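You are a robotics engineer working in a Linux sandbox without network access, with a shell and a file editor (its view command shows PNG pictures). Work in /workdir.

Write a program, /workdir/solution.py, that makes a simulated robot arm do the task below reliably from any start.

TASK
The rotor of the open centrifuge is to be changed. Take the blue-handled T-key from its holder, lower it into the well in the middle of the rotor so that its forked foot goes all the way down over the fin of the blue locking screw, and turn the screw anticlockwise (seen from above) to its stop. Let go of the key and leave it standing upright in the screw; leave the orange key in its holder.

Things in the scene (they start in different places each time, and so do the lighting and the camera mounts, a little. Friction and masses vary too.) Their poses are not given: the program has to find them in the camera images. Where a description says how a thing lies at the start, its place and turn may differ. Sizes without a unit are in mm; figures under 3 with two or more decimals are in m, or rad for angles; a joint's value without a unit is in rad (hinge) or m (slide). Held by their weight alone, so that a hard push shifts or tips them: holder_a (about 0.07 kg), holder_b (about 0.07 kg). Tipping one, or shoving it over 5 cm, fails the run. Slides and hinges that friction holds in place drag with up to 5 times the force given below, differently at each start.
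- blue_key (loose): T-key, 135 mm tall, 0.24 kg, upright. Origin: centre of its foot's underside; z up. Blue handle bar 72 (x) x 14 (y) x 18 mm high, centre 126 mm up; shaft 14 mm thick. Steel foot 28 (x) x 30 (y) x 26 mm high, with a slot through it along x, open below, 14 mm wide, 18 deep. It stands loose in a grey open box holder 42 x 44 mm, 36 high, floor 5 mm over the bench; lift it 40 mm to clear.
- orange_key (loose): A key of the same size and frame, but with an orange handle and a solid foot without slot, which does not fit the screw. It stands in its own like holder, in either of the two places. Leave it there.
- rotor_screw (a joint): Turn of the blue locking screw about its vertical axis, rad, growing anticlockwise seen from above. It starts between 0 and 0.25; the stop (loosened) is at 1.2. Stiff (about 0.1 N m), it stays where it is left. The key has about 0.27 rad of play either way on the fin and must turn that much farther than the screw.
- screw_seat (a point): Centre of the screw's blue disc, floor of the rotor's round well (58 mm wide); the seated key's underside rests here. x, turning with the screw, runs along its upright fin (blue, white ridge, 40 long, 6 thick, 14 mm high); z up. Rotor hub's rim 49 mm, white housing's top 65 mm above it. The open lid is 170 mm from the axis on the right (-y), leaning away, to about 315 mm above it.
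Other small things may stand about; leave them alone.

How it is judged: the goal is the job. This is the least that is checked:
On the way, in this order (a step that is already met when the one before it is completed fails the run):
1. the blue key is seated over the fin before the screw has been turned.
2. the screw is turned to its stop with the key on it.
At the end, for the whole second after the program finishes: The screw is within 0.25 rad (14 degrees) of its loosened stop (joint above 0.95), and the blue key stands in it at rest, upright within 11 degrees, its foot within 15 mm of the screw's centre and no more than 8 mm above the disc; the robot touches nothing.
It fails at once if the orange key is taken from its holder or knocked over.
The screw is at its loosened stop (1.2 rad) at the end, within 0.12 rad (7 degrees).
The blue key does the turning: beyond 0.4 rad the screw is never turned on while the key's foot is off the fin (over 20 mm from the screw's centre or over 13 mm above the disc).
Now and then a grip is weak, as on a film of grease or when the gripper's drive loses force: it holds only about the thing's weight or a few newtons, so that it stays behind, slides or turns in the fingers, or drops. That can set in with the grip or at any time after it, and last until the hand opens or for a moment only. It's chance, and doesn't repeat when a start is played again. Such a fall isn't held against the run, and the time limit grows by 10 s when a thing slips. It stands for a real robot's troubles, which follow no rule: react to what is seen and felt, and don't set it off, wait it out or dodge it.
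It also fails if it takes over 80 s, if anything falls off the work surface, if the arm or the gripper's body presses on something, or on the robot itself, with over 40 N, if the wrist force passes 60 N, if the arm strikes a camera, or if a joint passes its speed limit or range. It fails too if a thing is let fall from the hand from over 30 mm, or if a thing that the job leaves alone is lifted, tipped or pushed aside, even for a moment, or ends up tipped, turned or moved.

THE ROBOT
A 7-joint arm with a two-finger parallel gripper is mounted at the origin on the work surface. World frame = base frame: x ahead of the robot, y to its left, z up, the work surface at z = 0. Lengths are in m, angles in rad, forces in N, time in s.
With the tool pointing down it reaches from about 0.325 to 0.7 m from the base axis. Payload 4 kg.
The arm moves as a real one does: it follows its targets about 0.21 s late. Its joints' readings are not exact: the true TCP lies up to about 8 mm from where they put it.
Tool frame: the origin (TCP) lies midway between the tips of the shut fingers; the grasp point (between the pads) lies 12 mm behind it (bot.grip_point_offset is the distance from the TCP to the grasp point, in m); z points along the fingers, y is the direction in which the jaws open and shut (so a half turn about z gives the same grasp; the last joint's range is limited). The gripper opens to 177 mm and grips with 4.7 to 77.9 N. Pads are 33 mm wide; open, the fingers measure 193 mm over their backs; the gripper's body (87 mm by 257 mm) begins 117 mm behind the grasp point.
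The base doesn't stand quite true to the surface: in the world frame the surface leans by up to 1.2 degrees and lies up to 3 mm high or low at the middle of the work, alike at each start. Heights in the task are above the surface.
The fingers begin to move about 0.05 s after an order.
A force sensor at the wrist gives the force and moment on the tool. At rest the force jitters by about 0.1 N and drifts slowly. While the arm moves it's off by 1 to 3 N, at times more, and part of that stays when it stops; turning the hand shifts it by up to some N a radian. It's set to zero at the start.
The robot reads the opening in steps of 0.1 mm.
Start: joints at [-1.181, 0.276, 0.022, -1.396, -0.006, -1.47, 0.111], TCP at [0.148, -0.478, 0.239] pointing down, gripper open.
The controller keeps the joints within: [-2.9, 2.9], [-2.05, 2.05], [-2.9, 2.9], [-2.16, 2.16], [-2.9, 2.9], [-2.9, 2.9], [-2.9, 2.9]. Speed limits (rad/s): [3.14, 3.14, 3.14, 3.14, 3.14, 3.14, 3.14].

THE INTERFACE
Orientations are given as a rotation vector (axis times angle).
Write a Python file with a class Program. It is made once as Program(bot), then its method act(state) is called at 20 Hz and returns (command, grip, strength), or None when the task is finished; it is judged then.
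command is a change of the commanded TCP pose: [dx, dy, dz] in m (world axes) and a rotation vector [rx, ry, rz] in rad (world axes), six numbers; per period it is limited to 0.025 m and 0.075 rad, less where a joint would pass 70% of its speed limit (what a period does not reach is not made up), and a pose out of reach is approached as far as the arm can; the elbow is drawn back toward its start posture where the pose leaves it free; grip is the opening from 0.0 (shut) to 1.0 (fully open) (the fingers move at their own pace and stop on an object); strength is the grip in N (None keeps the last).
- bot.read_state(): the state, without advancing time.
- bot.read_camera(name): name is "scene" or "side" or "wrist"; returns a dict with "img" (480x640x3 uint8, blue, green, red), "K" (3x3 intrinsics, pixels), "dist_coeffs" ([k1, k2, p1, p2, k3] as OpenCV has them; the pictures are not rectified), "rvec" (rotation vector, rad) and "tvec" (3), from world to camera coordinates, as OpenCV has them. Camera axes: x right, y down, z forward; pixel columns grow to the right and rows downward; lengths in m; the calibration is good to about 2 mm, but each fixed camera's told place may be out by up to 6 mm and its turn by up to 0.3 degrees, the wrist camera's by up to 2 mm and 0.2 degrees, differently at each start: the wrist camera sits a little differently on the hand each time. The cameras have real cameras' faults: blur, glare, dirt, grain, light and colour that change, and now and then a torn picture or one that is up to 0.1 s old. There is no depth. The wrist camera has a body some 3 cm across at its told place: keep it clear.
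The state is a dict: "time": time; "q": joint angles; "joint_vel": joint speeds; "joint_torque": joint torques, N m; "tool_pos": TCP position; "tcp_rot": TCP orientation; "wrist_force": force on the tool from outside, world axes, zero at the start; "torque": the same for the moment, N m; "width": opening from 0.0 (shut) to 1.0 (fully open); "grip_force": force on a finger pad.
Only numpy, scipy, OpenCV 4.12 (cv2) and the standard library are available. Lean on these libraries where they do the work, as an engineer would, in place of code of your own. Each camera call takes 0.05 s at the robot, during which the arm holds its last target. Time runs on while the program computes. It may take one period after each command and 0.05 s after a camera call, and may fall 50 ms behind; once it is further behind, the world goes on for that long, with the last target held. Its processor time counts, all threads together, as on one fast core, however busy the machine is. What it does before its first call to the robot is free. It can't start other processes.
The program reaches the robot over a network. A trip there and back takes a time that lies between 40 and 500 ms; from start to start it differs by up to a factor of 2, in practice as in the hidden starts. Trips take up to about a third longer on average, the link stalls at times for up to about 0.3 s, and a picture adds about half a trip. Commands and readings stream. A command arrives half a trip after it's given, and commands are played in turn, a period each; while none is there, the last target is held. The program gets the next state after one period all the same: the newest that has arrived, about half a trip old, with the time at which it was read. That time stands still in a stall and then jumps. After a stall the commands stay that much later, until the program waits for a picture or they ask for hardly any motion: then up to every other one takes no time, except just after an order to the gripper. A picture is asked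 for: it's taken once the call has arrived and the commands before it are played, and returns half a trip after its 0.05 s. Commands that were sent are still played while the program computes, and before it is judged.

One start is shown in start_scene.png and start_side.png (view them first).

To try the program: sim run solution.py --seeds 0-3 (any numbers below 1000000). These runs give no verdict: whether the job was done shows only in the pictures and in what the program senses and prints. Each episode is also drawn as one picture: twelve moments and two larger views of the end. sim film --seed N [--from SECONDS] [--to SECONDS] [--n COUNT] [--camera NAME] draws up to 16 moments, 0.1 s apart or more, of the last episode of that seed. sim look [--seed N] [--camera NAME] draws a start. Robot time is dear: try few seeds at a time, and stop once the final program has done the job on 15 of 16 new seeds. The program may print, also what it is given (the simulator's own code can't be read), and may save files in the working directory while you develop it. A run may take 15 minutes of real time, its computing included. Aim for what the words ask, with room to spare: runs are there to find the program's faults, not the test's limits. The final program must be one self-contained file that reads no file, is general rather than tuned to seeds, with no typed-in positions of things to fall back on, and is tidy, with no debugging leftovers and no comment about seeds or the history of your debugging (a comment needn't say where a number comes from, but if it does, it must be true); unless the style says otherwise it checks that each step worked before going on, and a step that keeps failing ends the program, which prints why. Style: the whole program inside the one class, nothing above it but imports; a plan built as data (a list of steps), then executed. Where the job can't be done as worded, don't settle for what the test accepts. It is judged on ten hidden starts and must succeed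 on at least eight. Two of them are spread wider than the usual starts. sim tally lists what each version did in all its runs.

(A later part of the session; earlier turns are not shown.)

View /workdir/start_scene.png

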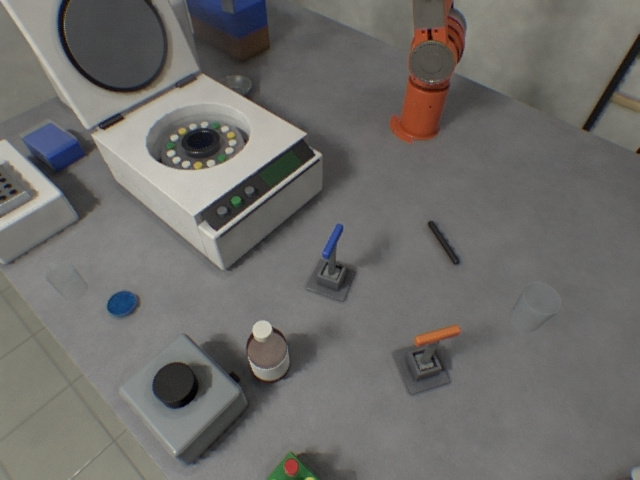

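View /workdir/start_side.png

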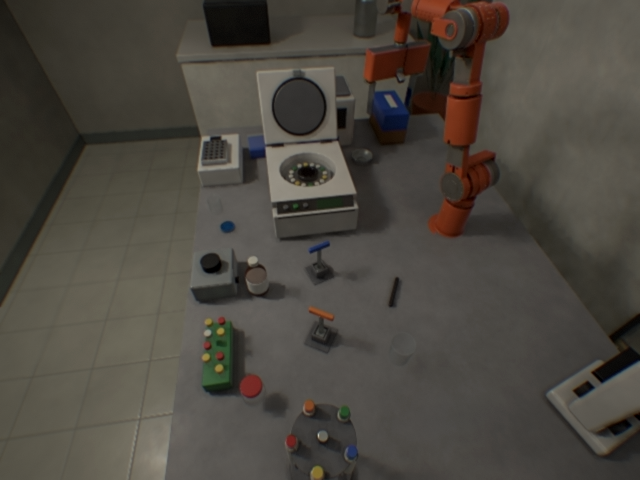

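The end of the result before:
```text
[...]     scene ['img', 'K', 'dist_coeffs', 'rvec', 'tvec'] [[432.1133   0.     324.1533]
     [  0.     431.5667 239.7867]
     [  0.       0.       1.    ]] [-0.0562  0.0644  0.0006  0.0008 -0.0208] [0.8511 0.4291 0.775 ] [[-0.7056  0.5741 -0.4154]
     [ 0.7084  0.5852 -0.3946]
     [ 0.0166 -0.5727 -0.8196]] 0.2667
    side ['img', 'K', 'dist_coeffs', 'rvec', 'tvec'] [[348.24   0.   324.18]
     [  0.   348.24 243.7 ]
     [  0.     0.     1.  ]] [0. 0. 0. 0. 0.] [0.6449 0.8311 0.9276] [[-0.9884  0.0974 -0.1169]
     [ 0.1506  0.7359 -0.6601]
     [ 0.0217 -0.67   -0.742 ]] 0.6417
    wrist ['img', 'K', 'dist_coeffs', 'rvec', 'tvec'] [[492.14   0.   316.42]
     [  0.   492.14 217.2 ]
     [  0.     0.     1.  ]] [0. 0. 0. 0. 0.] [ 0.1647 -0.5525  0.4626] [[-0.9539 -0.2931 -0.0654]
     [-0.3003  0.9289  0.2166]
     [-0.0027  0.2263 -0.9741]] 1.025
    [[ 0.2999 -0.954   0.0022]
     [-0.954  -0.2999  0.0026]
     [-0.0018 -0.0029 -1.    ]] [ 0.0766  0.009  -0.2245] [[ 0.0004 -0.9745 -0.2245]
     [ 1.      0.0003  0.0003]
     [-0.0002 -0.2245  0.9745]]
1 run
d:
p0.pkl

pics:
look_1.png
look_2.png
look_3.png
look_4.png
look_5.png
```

```bash
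cd /workdir; python3 -c "
import cv2,numpy as np,pickle
d=pickle.load(open('d/p0.pkl','rb'))
cv2.imwrite('m.png',np.hstack([cv2.resize(d['scene']['img'][:420,100:500],None,fx=2,fy=2,interpolation=cv2.INTER_CUBIC),cv2.resize(d['side']['img'][80:360,200:450],None,fx=3,fy=3,interpolation=cv2.INTER_CUBIC)]))"
```

View /workdir/m.png

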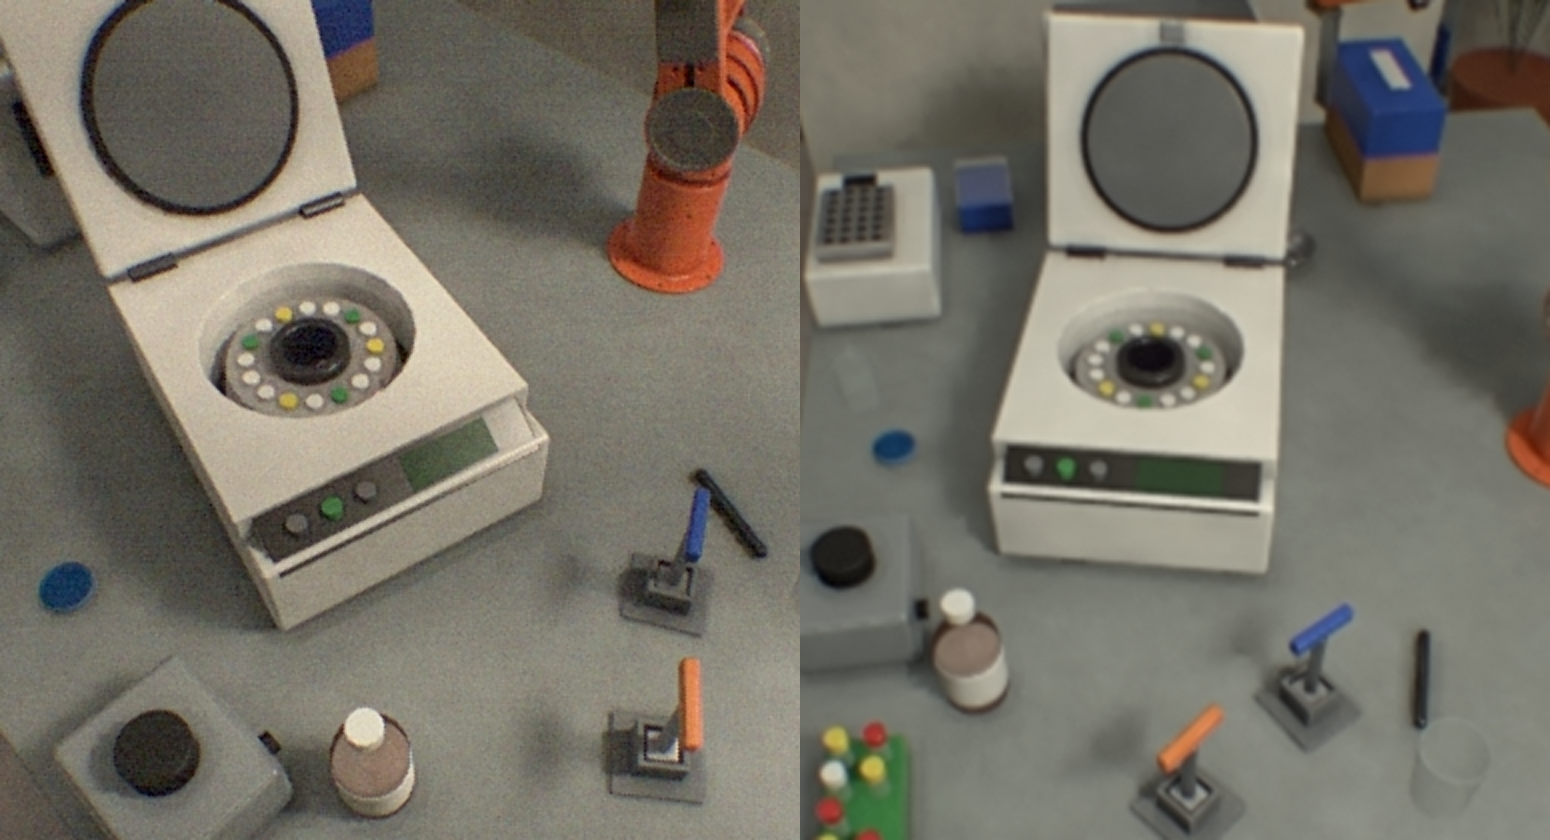

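```bash
cd /workdir; cat > dev/tri.py <<'E'
import cv2,numpy as np,pickle
np.set_printoptions(precision=4,suppress=True)
d=pickle.load(open('d/p0.pkl','rb'))
def ray(c,uv):
    Rm=cv2.Rodrigues(np.array(c['rvec']))[0]; o=-Rm.T@np.ravel(c['tvec'])
    n=cv2.undistortPoints(np.array([[uv]],float),np.array(c['K']),np.array(c['dist_coeffs']))[0,0]
    v=Rm.T@np.r_[n,1]; return o,v/np.linalg.norm(v)
def tri(a,b):
    rs=[ray(d['scene'],(a[0]/2+100,a[1]/2)),ray(d['side'],((b[0]-800)/3+200,b[1]/3+80))]
    A=sum(np.eye(3)-np.outer(v,v) for o,v in rs); B=sum((np.eye(3)-np.outer(v,v))@o for o,v in rs)
    return np.linalg.solve(A,B)
for n,a,b in [('hub',(310,345),(1151,356)),('y1',(284,314),(1157,329)),('y2',(375,345),(1201,382)),('y3',(288,401),(1106,388)),('g1',(250,342),(1116,337)),('g2',(352,316),(1204,353)),('g3',(339,395),(1144,401)),('blue',(698,524),(1322,628)),('or',(690,703),(1191,737)),('hinge l',(108,282),(1050,252)),('hinge r',(358,194),(1284,264)),('front',(283,628),(1000,560)),('bottle',(365,727),(958,604))]:
    print(n,tri(a,b))
E
python3 dev/tri.py
```

```text
hub [ 0.5105 -0.0929  0.1327]
y1 [ 0.494  -0.1582  0.1189]
y2 [ 0.4572 -0.0545  0.1214]
y3 [ 0.5665 -0.0625  0.1166]
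g1 [ 0.5447 -0.1517  0.1173]
g2 [ 0.4456 -0.1034  0.1216]
g3 [ 0.5269 -0.031   0.1203]
blue [0.4083 0.3109 0.138 ]
or [0.5446 0.4019 0.134 ]
hinge l [ 0.6114 -0.3025  0.1426]
hinge r [ 0.3234 -0.2289  0.1472]
front [ 0.7025  0.0679 -0.0114]
bottle [0.736  0.2407 0.1395]
```

```bash
cd /workdir; cat > dev/p1.py <<'E'
import numpy as np, cv2, pickle, time
from scipy.spatial.transform import Rotation as R
class Program:
    def __init__(s,bot):
        s.bot=bot; s.st=bot.read_state(); s.p=s.st['tool_pos'].copy(); s.r=R.from_rotvec(s.st['tcp_rot']); s.grip=0.4; s.log=[]; s.shots=[]
        s.g=s.run()
    def down(s,yaw): return R.from_euler('z',yaw)*R.from_euler('x',np.pi)
    def move(s,p,yaw,v=0.3):
        p=np.array(p,float); r=s.down(yaw); dp=p-s.p; dr=(r*s.r.inv()).as_rotvec()
        n=int(max(np.linalg.norm(dp)/v,np.linalg.norm(dr)/1.0)*1.5/0.05)+4
        u=np.linspace(0,1,n+1); u=np.diff(3*u**2-2*u**3)
        for k in u: yield np.r_[dp*k,dr*k]
        s.p=p;s.r=r
    def wait(s,n):
        for i in range(n): yield np.zeros(6)
    def shot(s,tag,names=('wrist',)):
        yield from s.wait(12)
        for n in names:
            c=s.bot.read_camera(n); st=s.bot.read_state(); s.shots.append((tag,n,c,st))
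            print(tag,st['time'],(st['tool_pos']-s.p)*1000,(R.from_rotvec(st['tcp_rot'])*s.r.inv()).as_rotvec(),st['q'].round(2),st['wrist_force'].round(1))
    def run(s):
        np.set_printoptions(precision=3,suppress=True)
        yield from s.move([0.15,-0.42,0.46],-1.2)
        yield from s.move([0.36,-0.12,0.46],-0.3)
        yield from s.shot('hi',('wrist','side'))
        h=np.array([0.5105,-0.0929])
        for yaw,off,z in [(0,0.077,0.30),(0,0.077,0.19),(0,0.05,0.19),(0.9,0.077,0.19),(-0.9,0.077,0.19)]:
            yield from s.move(np.r_[h-off*np.array([np.cos(yaw),np.sin(yaw)]),z],yaw)
            yield from s.shot('rotor')
        yield from s.move([0.42,0,0.3],0)
        h=np.array([0.4083,0.3109])
        for yaw,off,z in [(0.6,0.04,0.26),(0.6,0.0,0.18),(0.6,0.077,0.18)]:
            yield from s.move(np.r_[h-off*np.array([np.cos(yaw),np.sin(yaw)]),z],yaw)
            yield from s.shot('key')
        pickle.dump((s.shots,s.log),open('/workdir/d/p1.pkl','wb'))
    def act(s,st):
        s.st=st; c=next(s.g,None); s.log.append((st,c))
        return None if c is None else (c,s.grip,None)
E
sim run dev/p1.py --seeds 0; python3 -c "
import cv2,numpy as np,pickle
S,L=pickle.load(open('d/p1.pkl','rb'))
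I=[s[2]['img'] for s in S if s[1]=='wrist']
cv2.imwrite('m.png',np.vstack([np.hstack(I[i:i+3]) for i in (0,3,6)]))"
```

View /workdir/m.png

```text
seed 0: ran (24.84 s)
  peaks (forces smoothed over 0.04 s; joint_speed as a share of its limit): {'wrist_N': 1.65, 'joint_speed': 0.34}
  printed:
    hi 4.2083 [-2.593 -1.383  0.252] [-0.003 -0.001 -0.004] [-0.48  0.03  0.32 -1.08 -0.02 -2.03  0.14] [-4.6 -1.1 -0.2]
    hi 4.6 [-2.688 -1.356  0.268] [-0.003 -0.001 -0.004] [-0.47  0.04  0.32 -1.07 -0.02 -2.03  0.14] [-4.5 -1.1 -0.3]
    rotor 6.65 [-3.839 -1.959 -0.667] [-0.004  0.001 -0.004] [-0.27  0.11  0.2  -1.44 -0.03 -1.6  -0.06] [-5.3 -2.4 -0.1]
    rotor 8.3333 [-3.165 -1.3    0.007] [-0.003 -0.001 -0.004] [-0.18  0.15  0.1  -1.68 -0.02 -1.31 -0.07] [-5.4 -2.8  0.3]
    rotor 9.6167 [-2.623 -2.054  0.399] [-0.005 -0.002 -0.004] [-0.15  0.21  0.07 -1.61 -0.02 -1.32 -0.07] [-5.3 -2.6 -0.1]
    rotor 12.1 [-3.88  -2.017  0.358] [-0.002 -0.    -0.004] [-0.28  0.25  0.08 -1.56 -0.02 -1.33 -1.09] [-5.3 -6.7 -0.3]
    rotor 15.9333 [-2.571 -0.949  0.278] [-0.003  0.001 -0.004] [ 0.1   0.23 -0.07 -1.6   0.01 -1.32  0.93] [-1.8  0.4 -0.2]
    key 20.1417 [-2.265 -1.454  0.327] [-0.002 -0.004 -0.004] [ 0.6   0.17  0.22 -1.47 -0.04 -1.5   0.21] [-5.9 -5.2  0.1]
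    key 21.7333 [-3.27  -2.268 -0.432] [-0.003 -0.002 -0.003] [ 0.65  0.3   0.14 -1.52 -0.05 -1.33  0.2 ] [-5.8 -5.  -0.3]
    key 23.4417 [-3.03  -1.697  0.334] [-0.001 -0.003 -0.004] [ 0.74  0.15  0.06 -1.72 -0.01 -1.28  0.2 ] [-6.  -5.1 -0.1]
seed 0 drawn, picture: /workdir/pics/film_2_0.png
1 run
```

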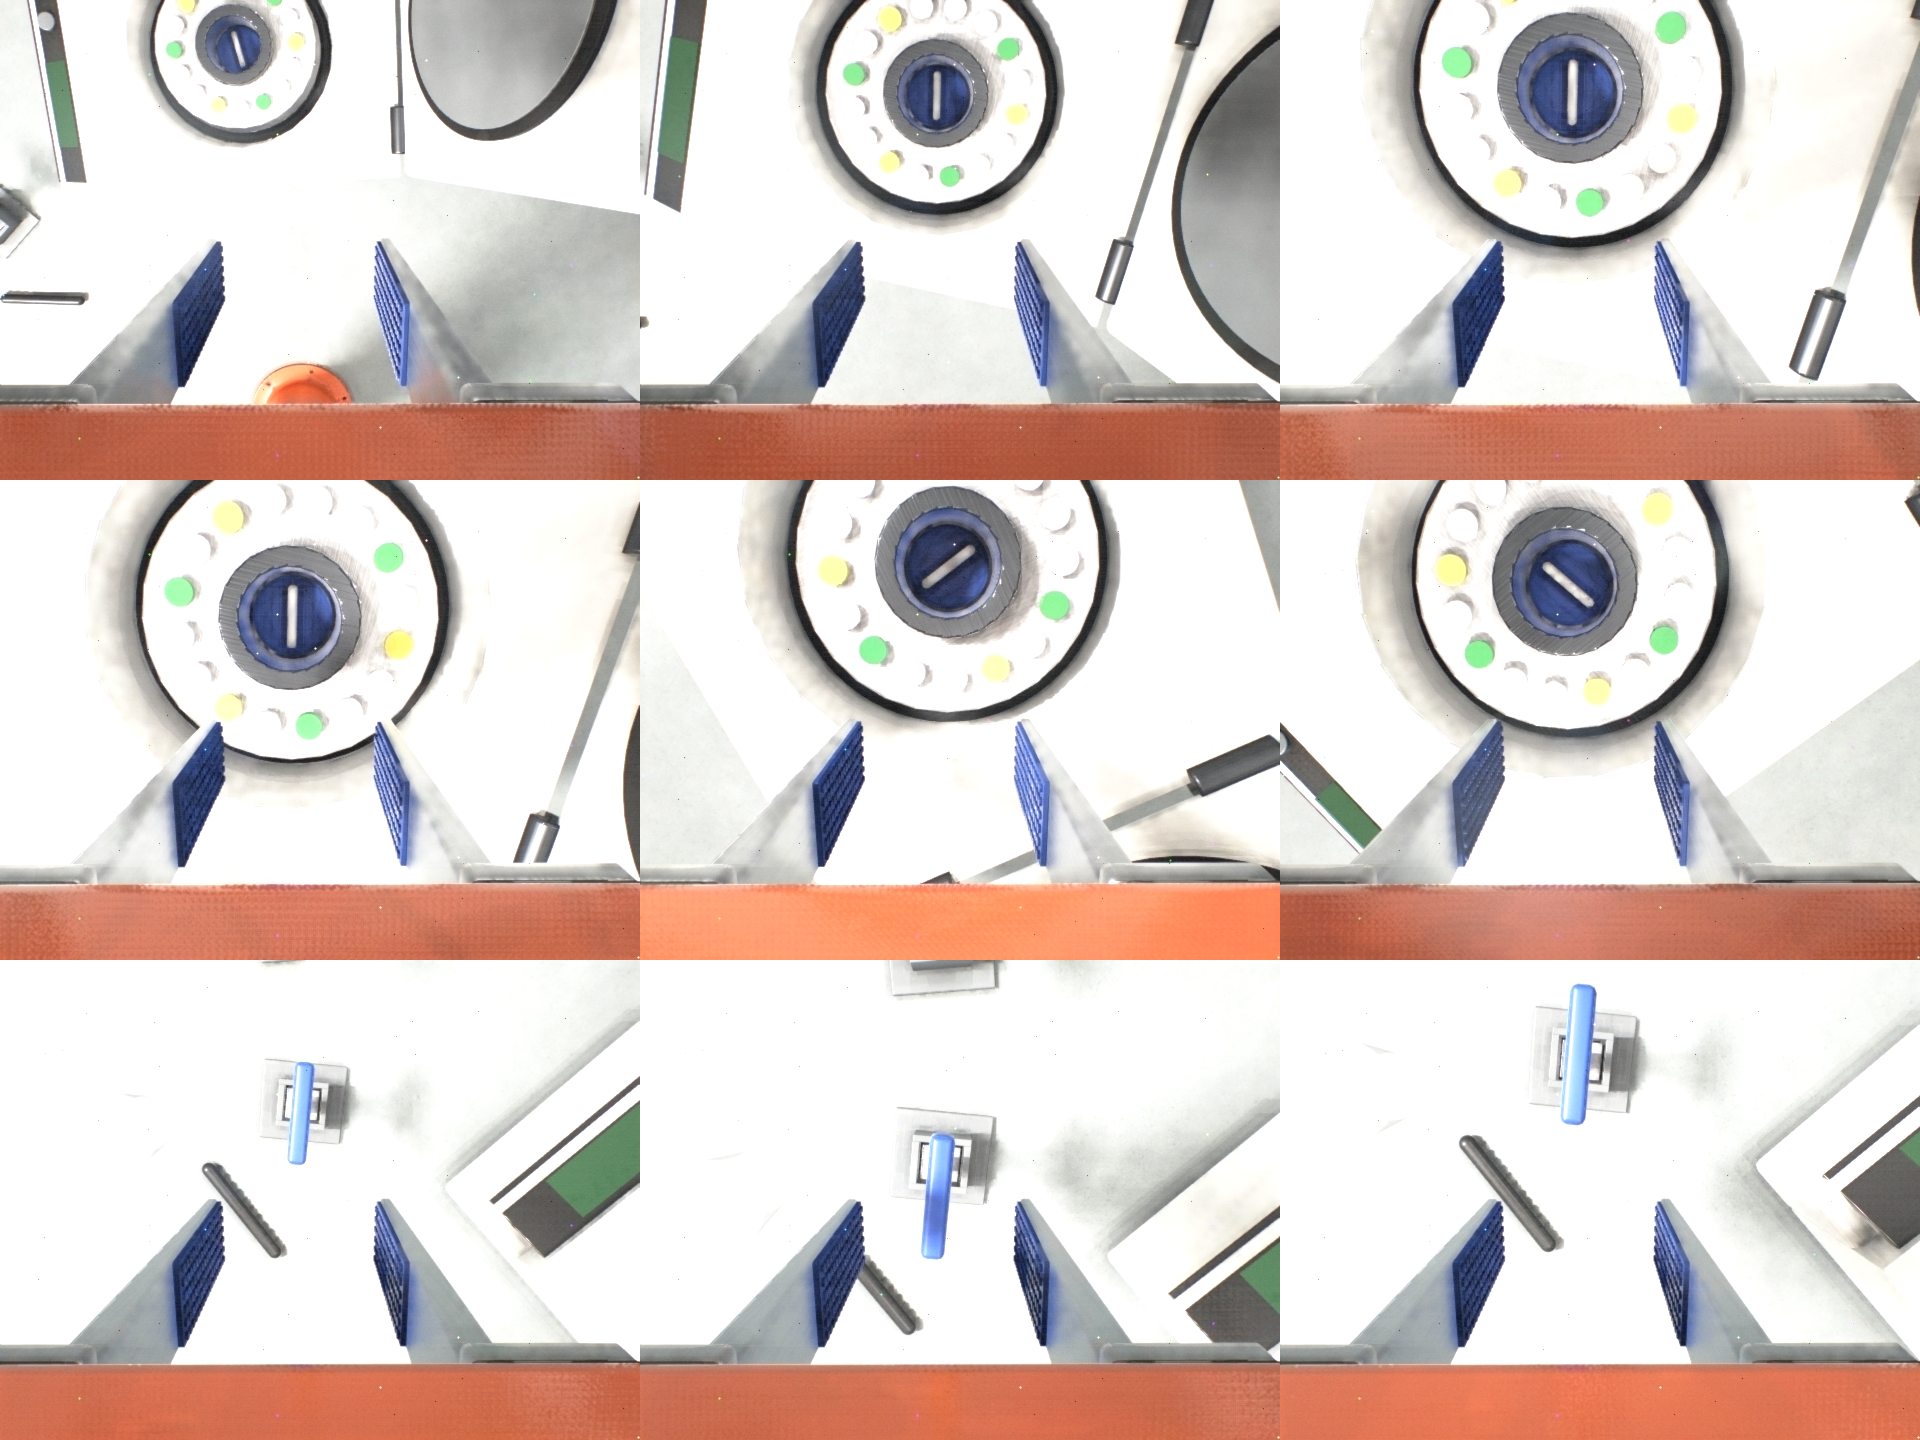

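```bash
cd /workdir; cat > dev/a1.py <<'E'
import cv2,numpy as np,pickle
from scipy.spatial.transform import Rotation as R
np.set_printoptions(precision=4,suppress=True,linewidth=150)
S,L=pickle.load(open('d/p1.pkl','rb'))
def ray(c,uv):
    Rm=cv2.Rodrigues(np.array(c['rvec']))[0]; o=-Rm.T@np.ravel(c['tvec'])
    n=cv2.undistortPoints(np.array([[uv]],float),np.array(c['K']),np.array(c['dist_coeffs']))[0,0]
    v=Rm.T@np.r_[n,1]; return o,v/np.linalg.norm(v)
rs={'rotor':[],'key':[]}
for tag,n,c,st in S:
    if n!='wrist': continue
    Rm=R.from_rotvec(np.ravel(c['rvec'])).as_matrix(); p=-Rm.T@np.ravel(c['tvec']);Rt=R.from_rotvec(st['tcp_rot']).as_matrix()
    print(tag,Rt.T@(p-st['tool_pos']), R.from_matrix(Rt.T@Rm.T).as_rotvec())
    im=c['img'].astype(int); blue=(im[...,0]-im[...,2]>35)&(im[...,0]>im[...,1]); blue[235:,:240]=0; blue[235:,360:]=0
    k,lab,s,ce=cv2.connectedComponentsWithStats(blue.astype(np.uint8)); i=1+s[1:,4].argmax()
    if tag=='key': uv=ce[i]
    else:
        h=np.zeros((480,640),np.uint8); cv2.circle(h,tuple(ce[i].astype(int)),int(s[i,2]*.36),1,-1)
        k,lab,s,ce=cv2.connectedComponentsWithStats(((im[...,2]>130)&(h>0)).astype(np.uint8)); i=1+s[1:,4].argmax(); uv=ce[i]
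    rs['key' if tag=='key' else 'rotor'].append(ray(c,uv))
for k,r in rs.items():
    A=sum(np.eye(3)-np.outer(v,v) for o,v in r); B=sum((np.eye(3)-np.outer(v,v))@o for o,v in r); X=np.linalg.solve(A,B); print(k,X)
    for o,v in r: print((o+v*(X[2]-o[2])/v[2]-X)*1000)
I=[s[2]['img'] for s in S if s[1]=='wrist']
cv2.imwrite('m.png',np.hstack([cv2.resize(I[3][40:240,190:390],None,fx=4,fy=4,interpolation=cv2.INTER_CUBIC),cv2.resize(I[7][130:330,200:400],None,fx=4,fy=4,interpolation=cv2.INTER_CUBIC)]))
import matplotlib
E
python3 dev/a1.py
```

View /workdir/m.png

View /workdir/pics/film_2_0.png

```text
hi [ 0.0766  0.009  -0.2245] [-0.1774 -0.1772  1.5631]
rotor [ 0.0768  0.009  -0.2253] [-0.1765 -0.1764  1.5632]
rotor [ 0.0768  0.0091 -0.225 ] [-0.1774 -0.1769  1.5632]
rotor [ 0.0765  0.0089 -0.2244] [-0.1771 -0.1782  1.5635]
rotor [ 0.0765  0.0089 -0.2245] [-0.1767 -0.1783  1.5635]
rotor [ 0.0762  0.0087 -0.2244] [-0.1781 -0.1788  1.563 ]
key [ 0.0765  0.0093 -0.2246] [-0.1786 -0.1768  1.5633]
key [ 0.0769  0.0092 -0.2254] [-0.1771 -0.1756  1.5632]
key [ 0.077   0.009  -0.2244] [-0.1781 -0.1779  1.5636]
rotor [ 0.5142 -0.0882  0.0997]
[-1.0038  3.2334 -0.    ]
[-1.3185 -0.0147  0.    ]
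[ 0.7002 -0.6406  0.    ]
[ 1.7392 -0.4862  0.    ]
[ 0.0361 -2.8313  0.    ]
[-0.1145  0.7558  0.    ]
key [0.4097 0.3123 0.142 ]
[-0.2852 -0.1941 -0.    ]
[-0.1576  0.4924  0.    ]
[ 0.445  -0.2971  0.    ]
Traceback (most recent call last):
  File "/workdir/dev/a1.py", line 26, in <module>
    import matplotlib
ModuleNotFoundError: No module named 'matplotlib'
```

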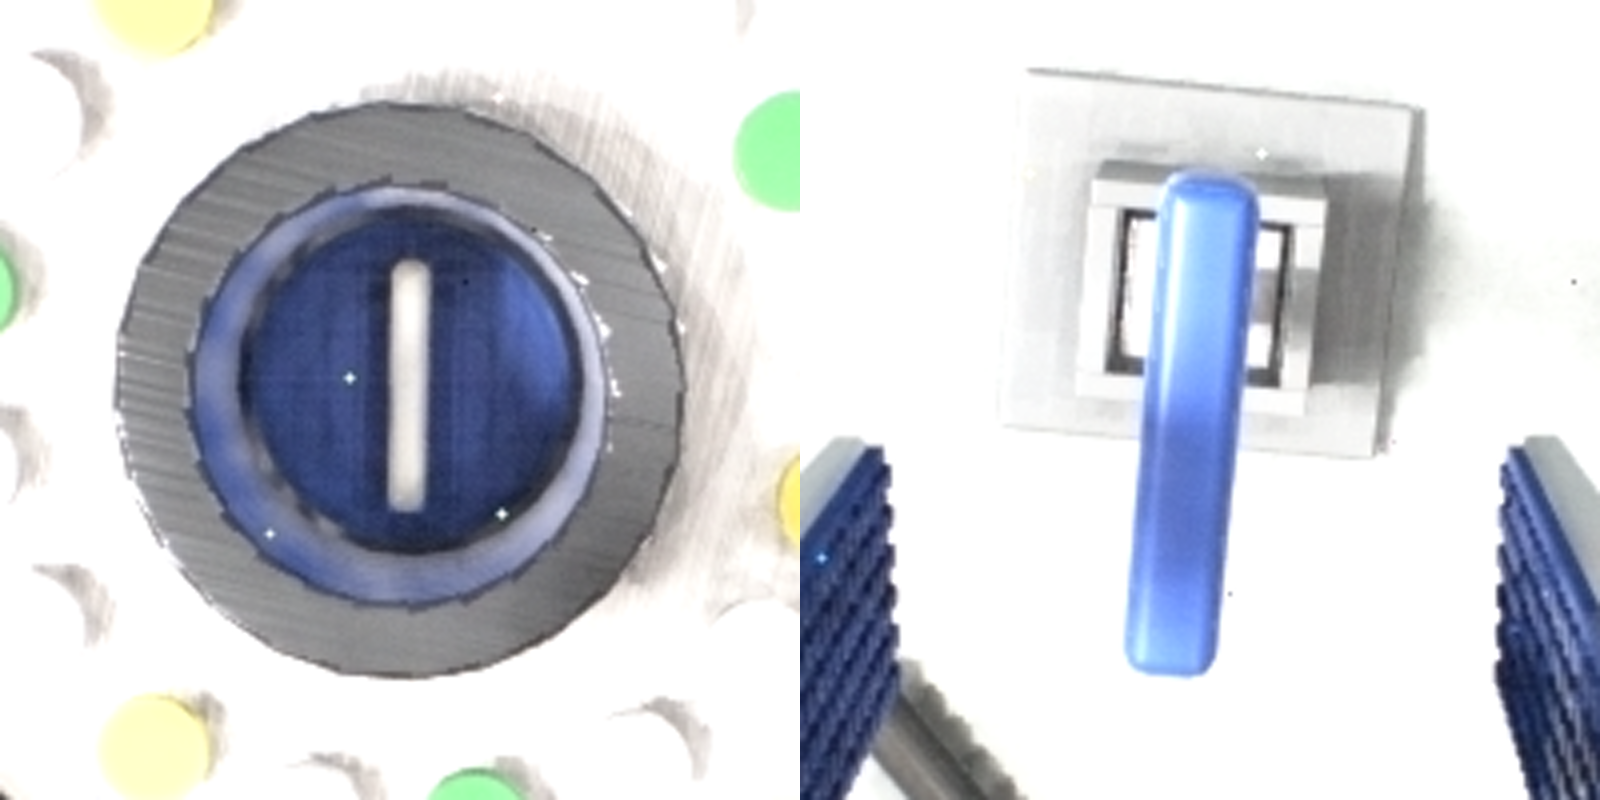

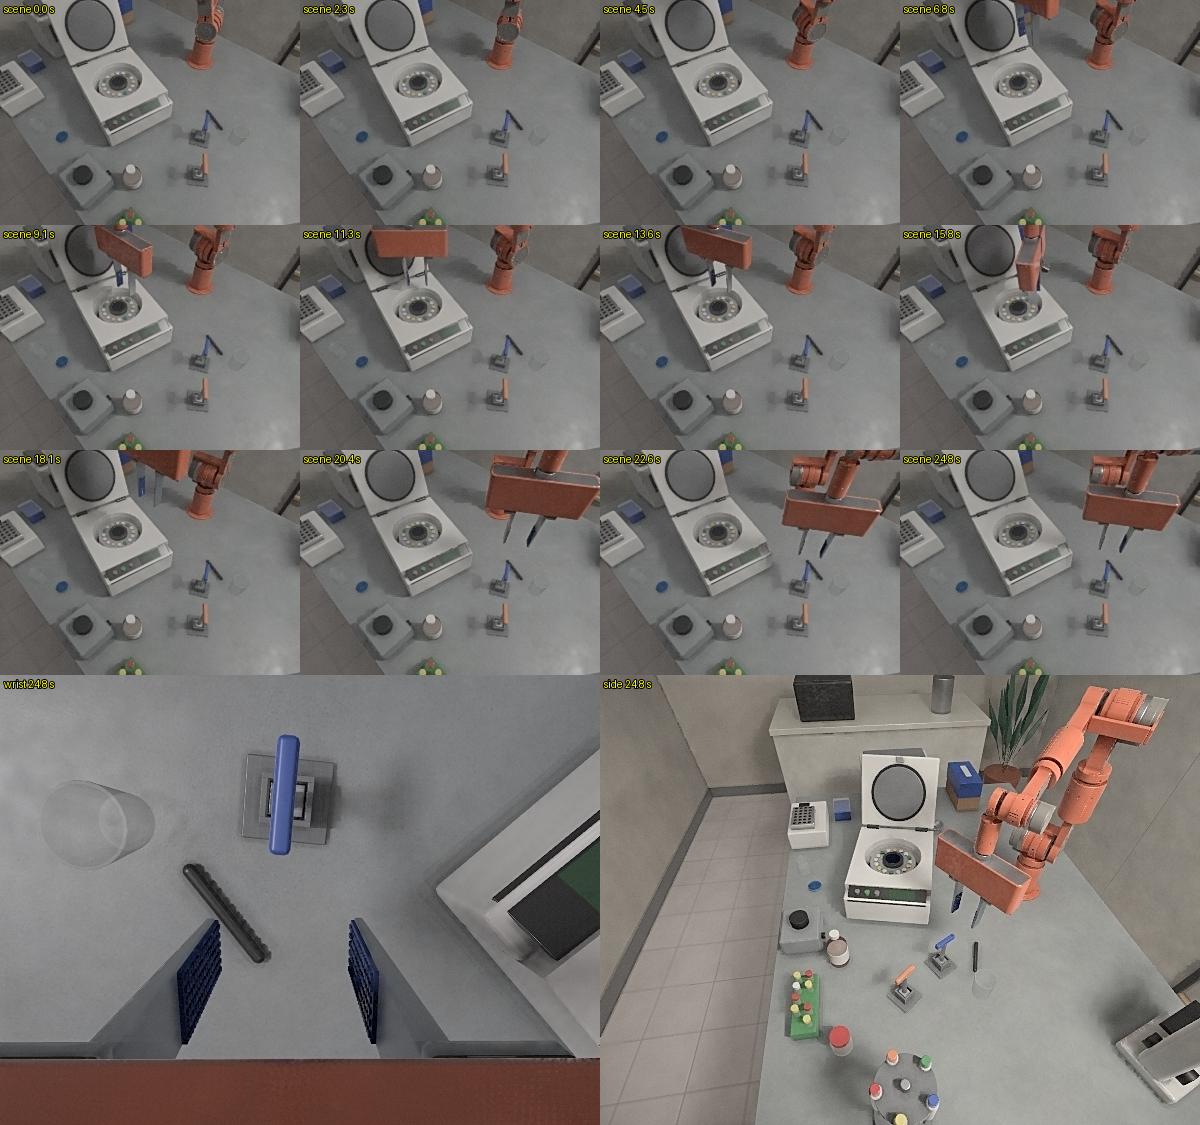

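```bash
cd /workdir; mkdir -p looks; for s in $(seq 1 16); do for c in wrist scene side; do f=$(sim look --seed $s --camera $c | sed 's/picture: //'); mv $f looks/${c}_$s.png; done; done; python3 -c "
import cv2,numpy as np
for c in ('wrist','scene','side'):
  I=[cv2.resize(cv2.imread(f'looks/{c}_{i}.png'),(480,360),interpolation=cv2.INTER_AREA) for i in range(1,17)]
  cv2.imwrite(f'm_{c}.png',np.vstack([np.hstack(I[i:i+4]) for i in range(0,16,4)]))"
```

View /workdir/m_wrist.png

View /workdir/m_scene.png

View /workdir/m_side.png

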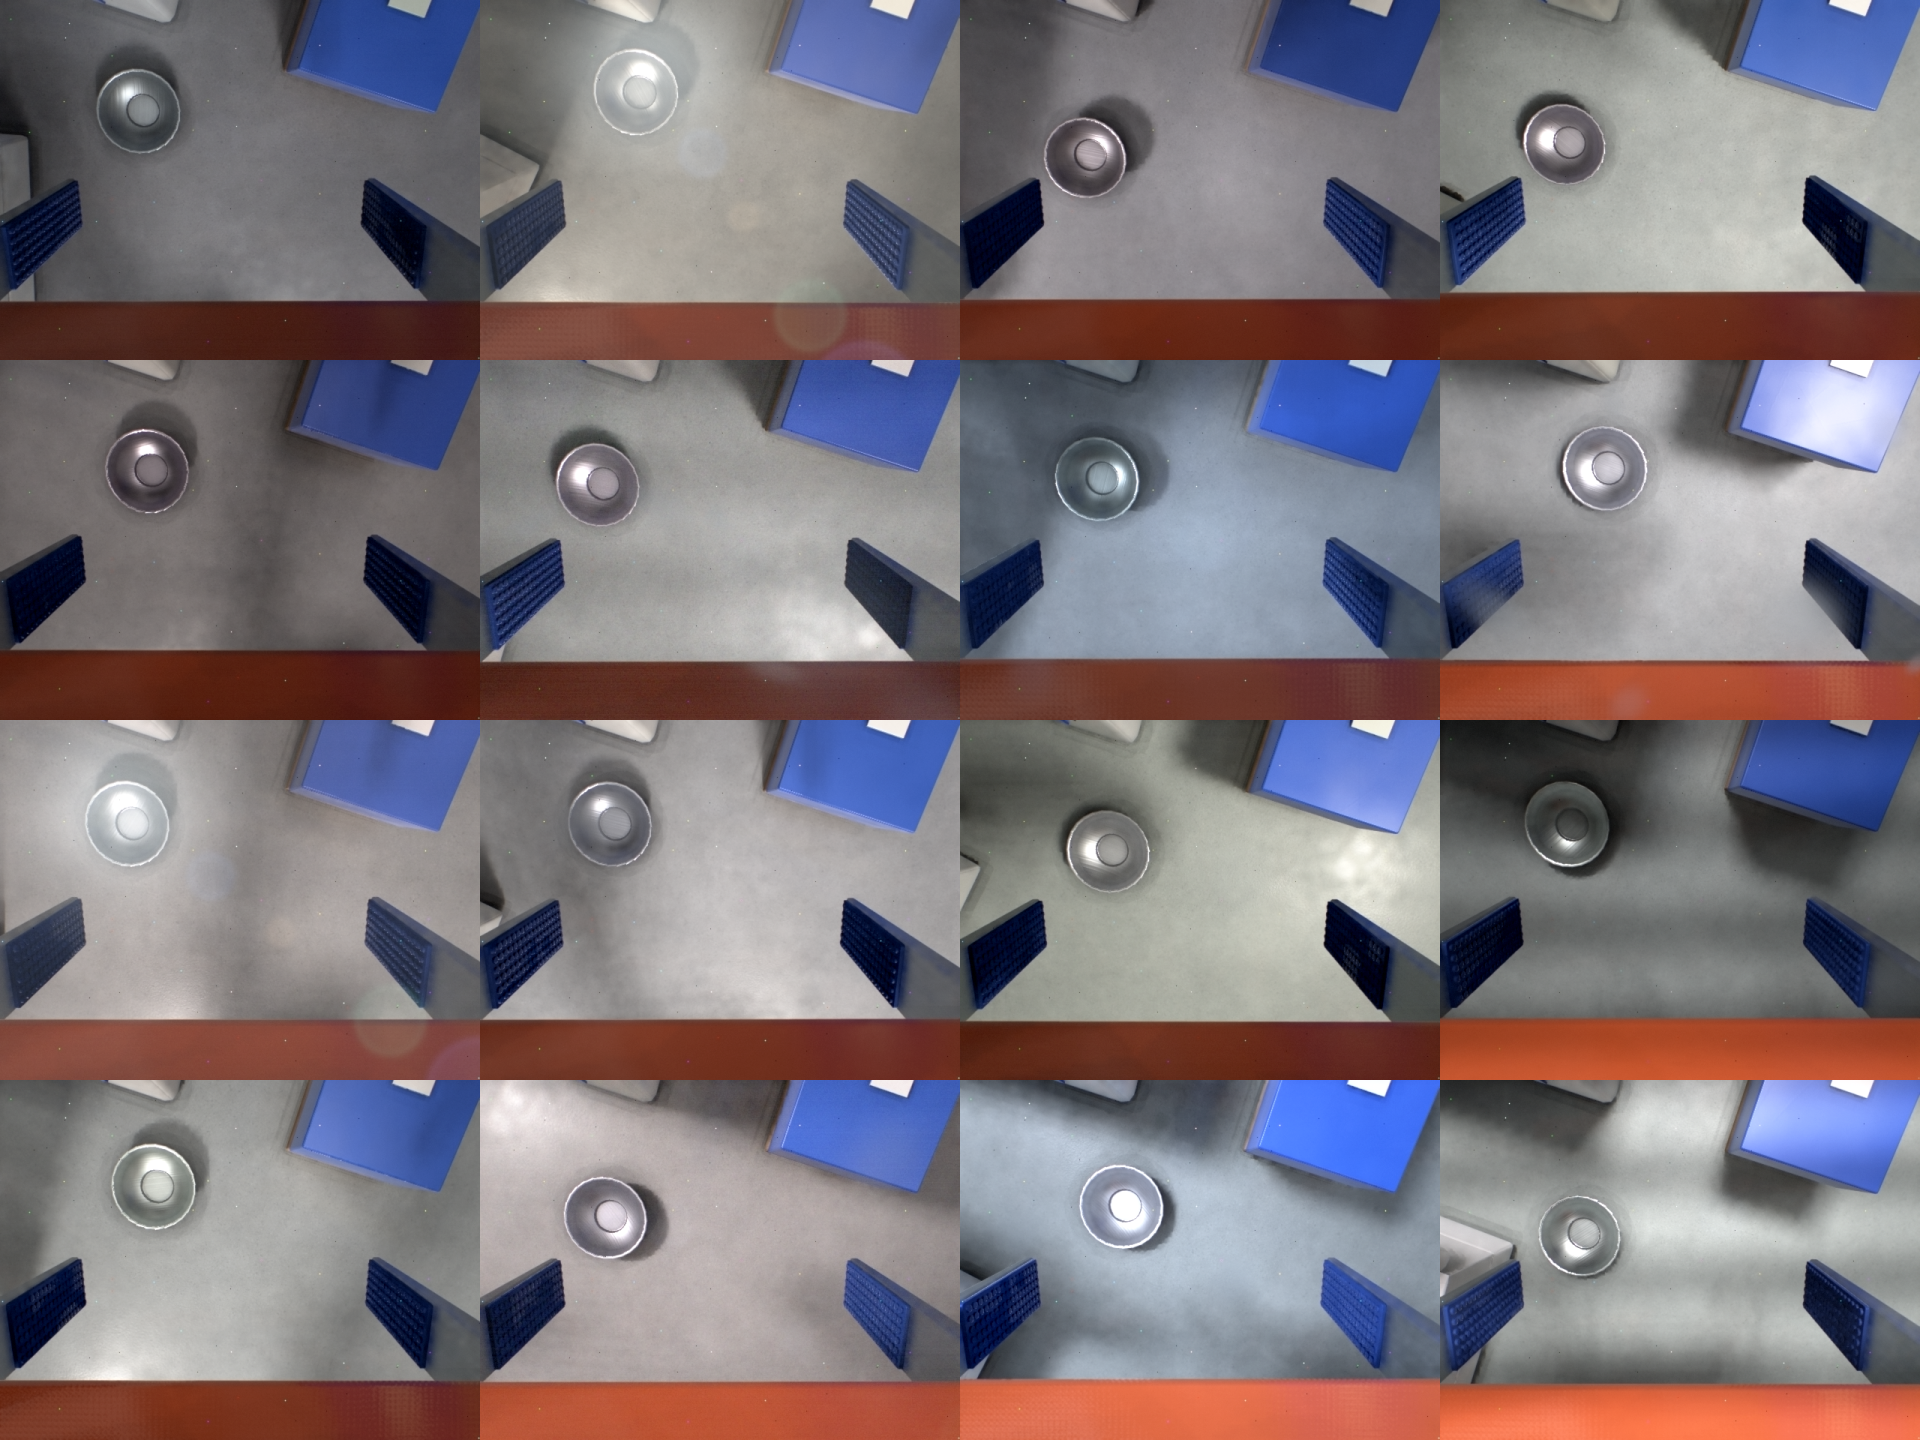

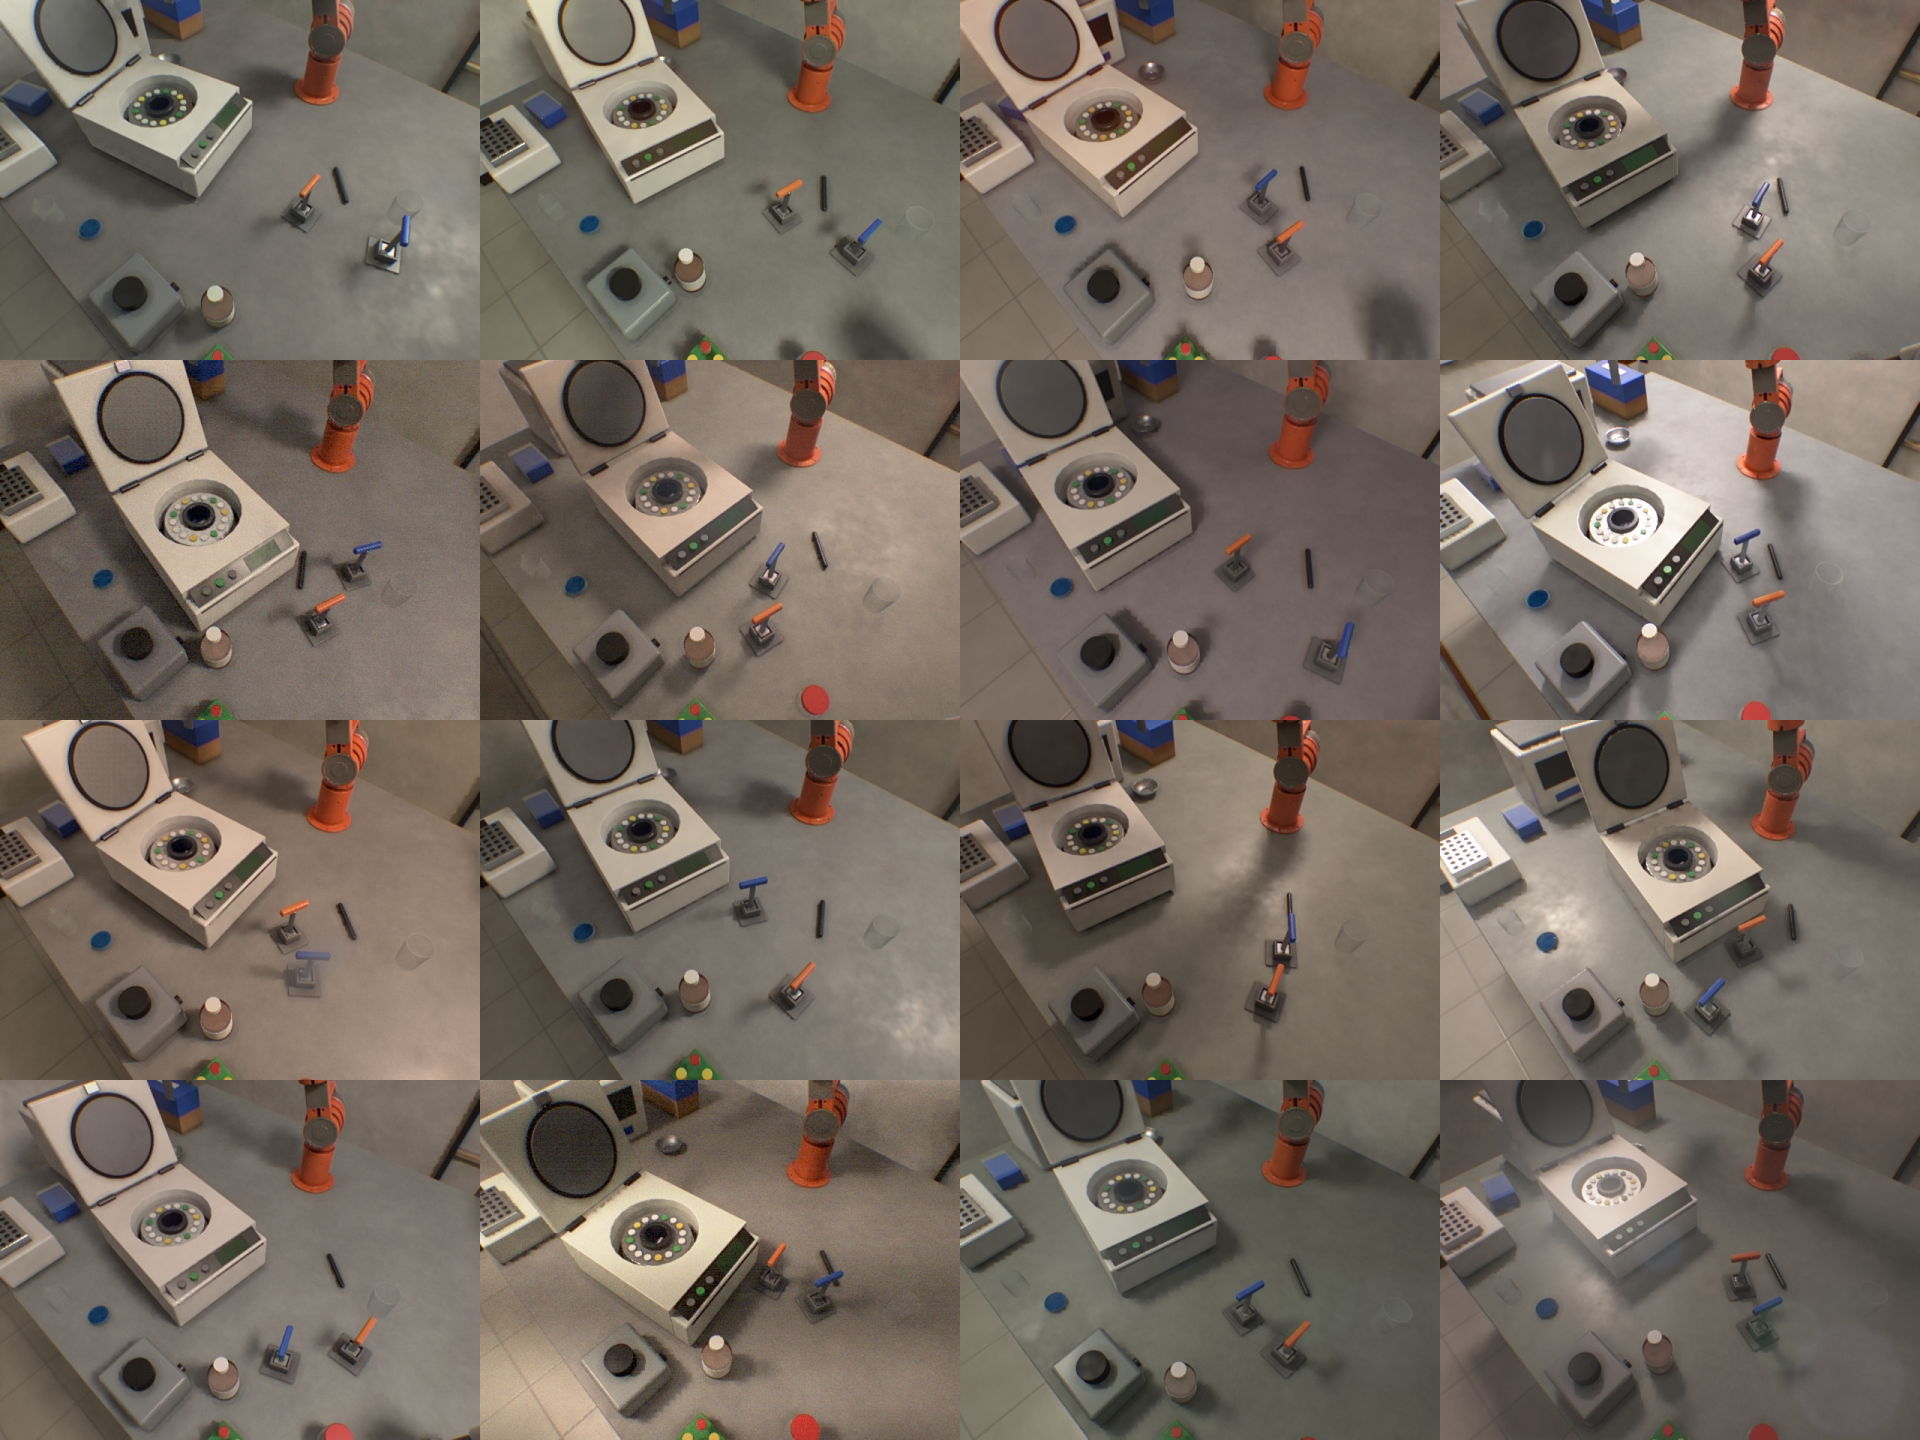

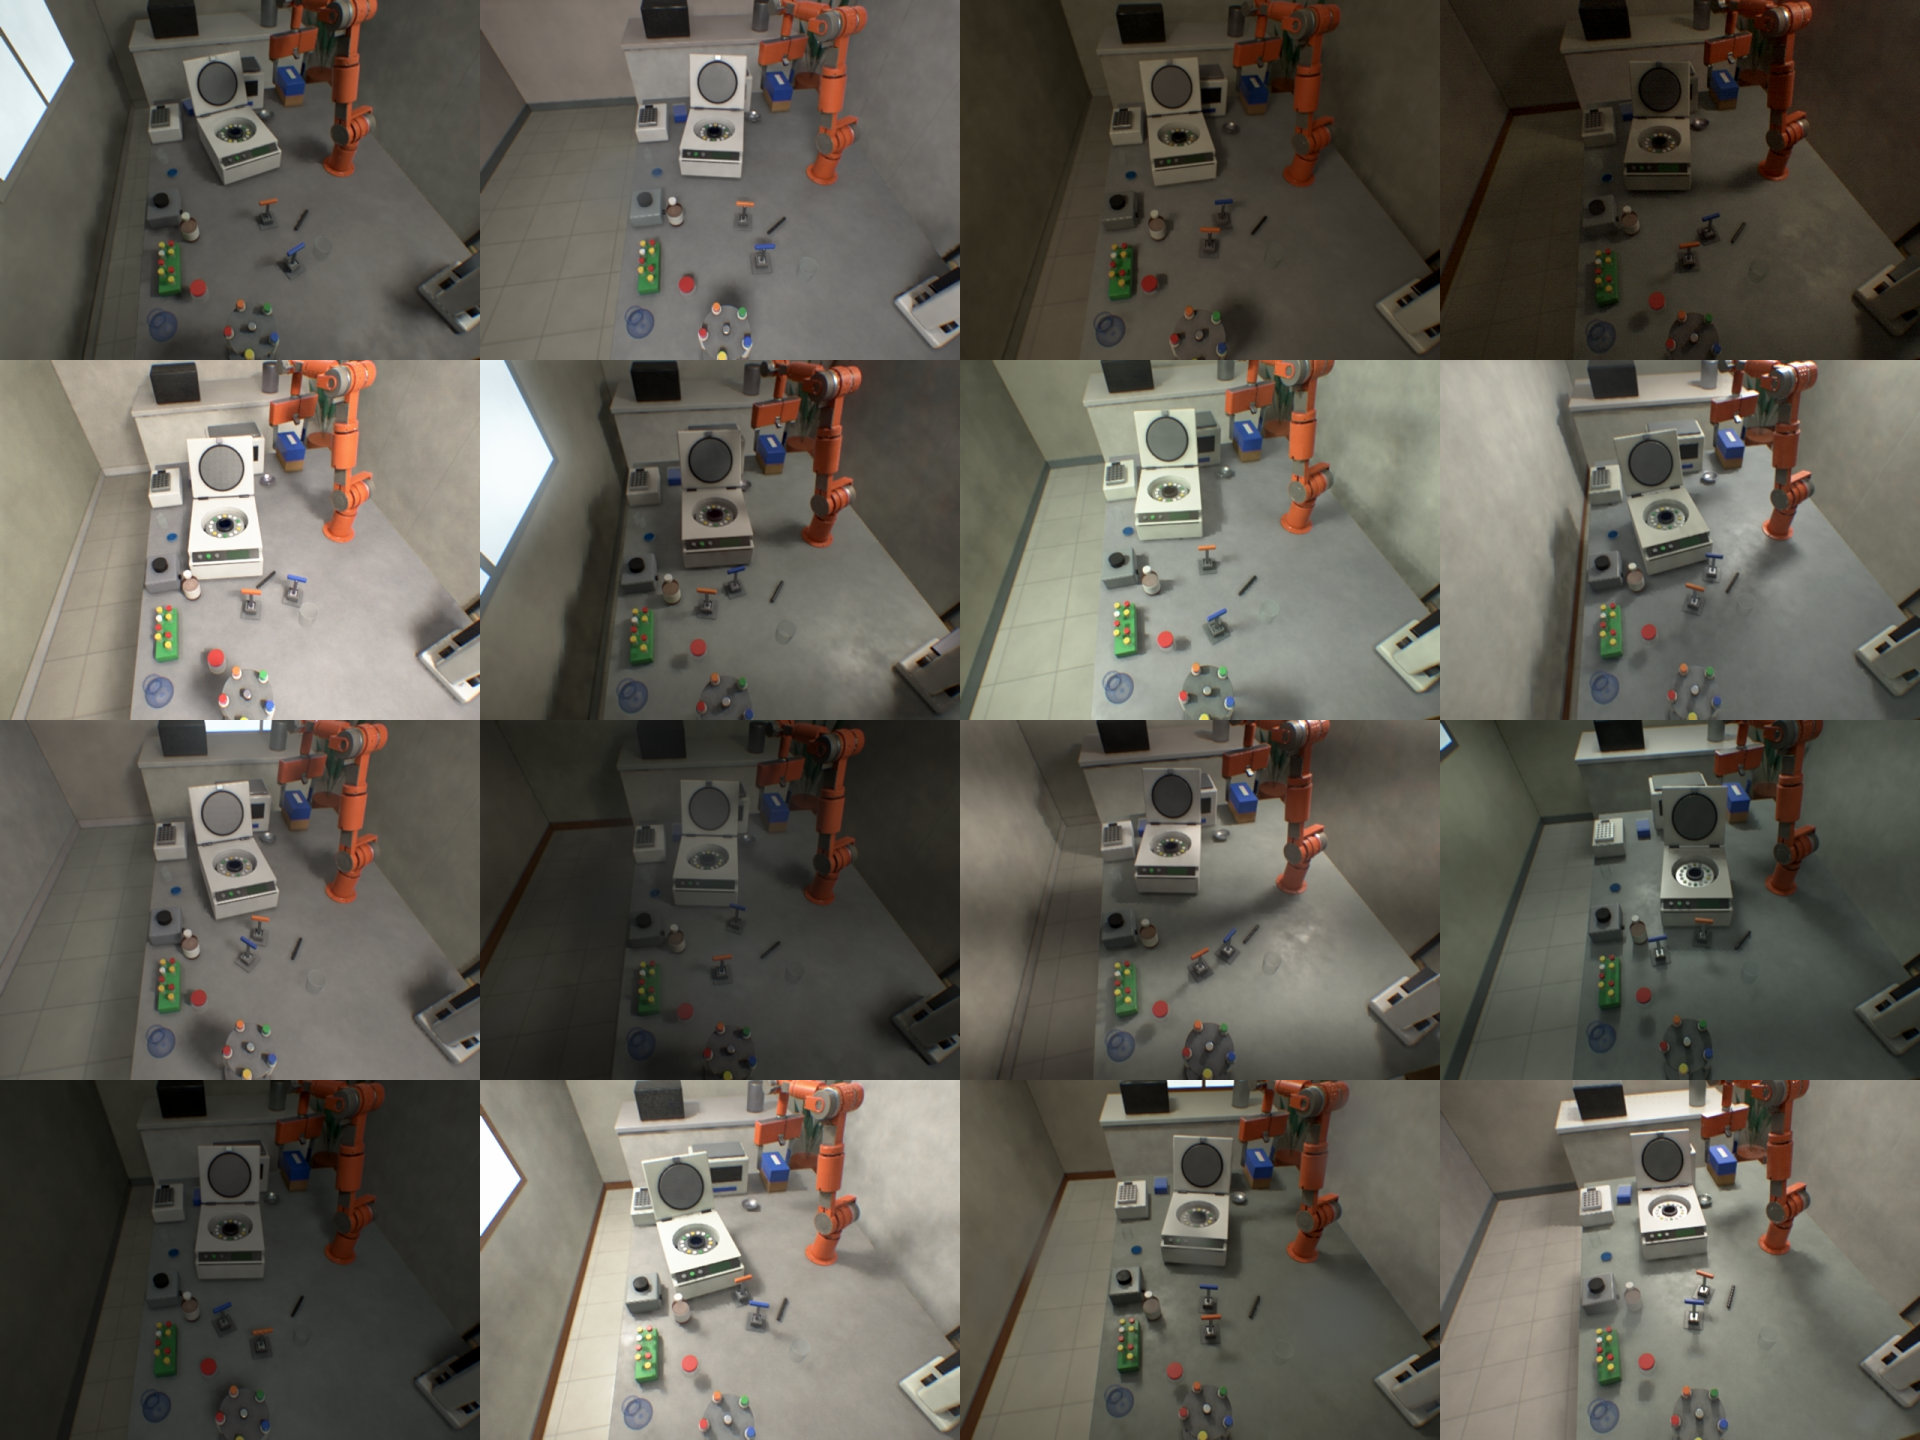

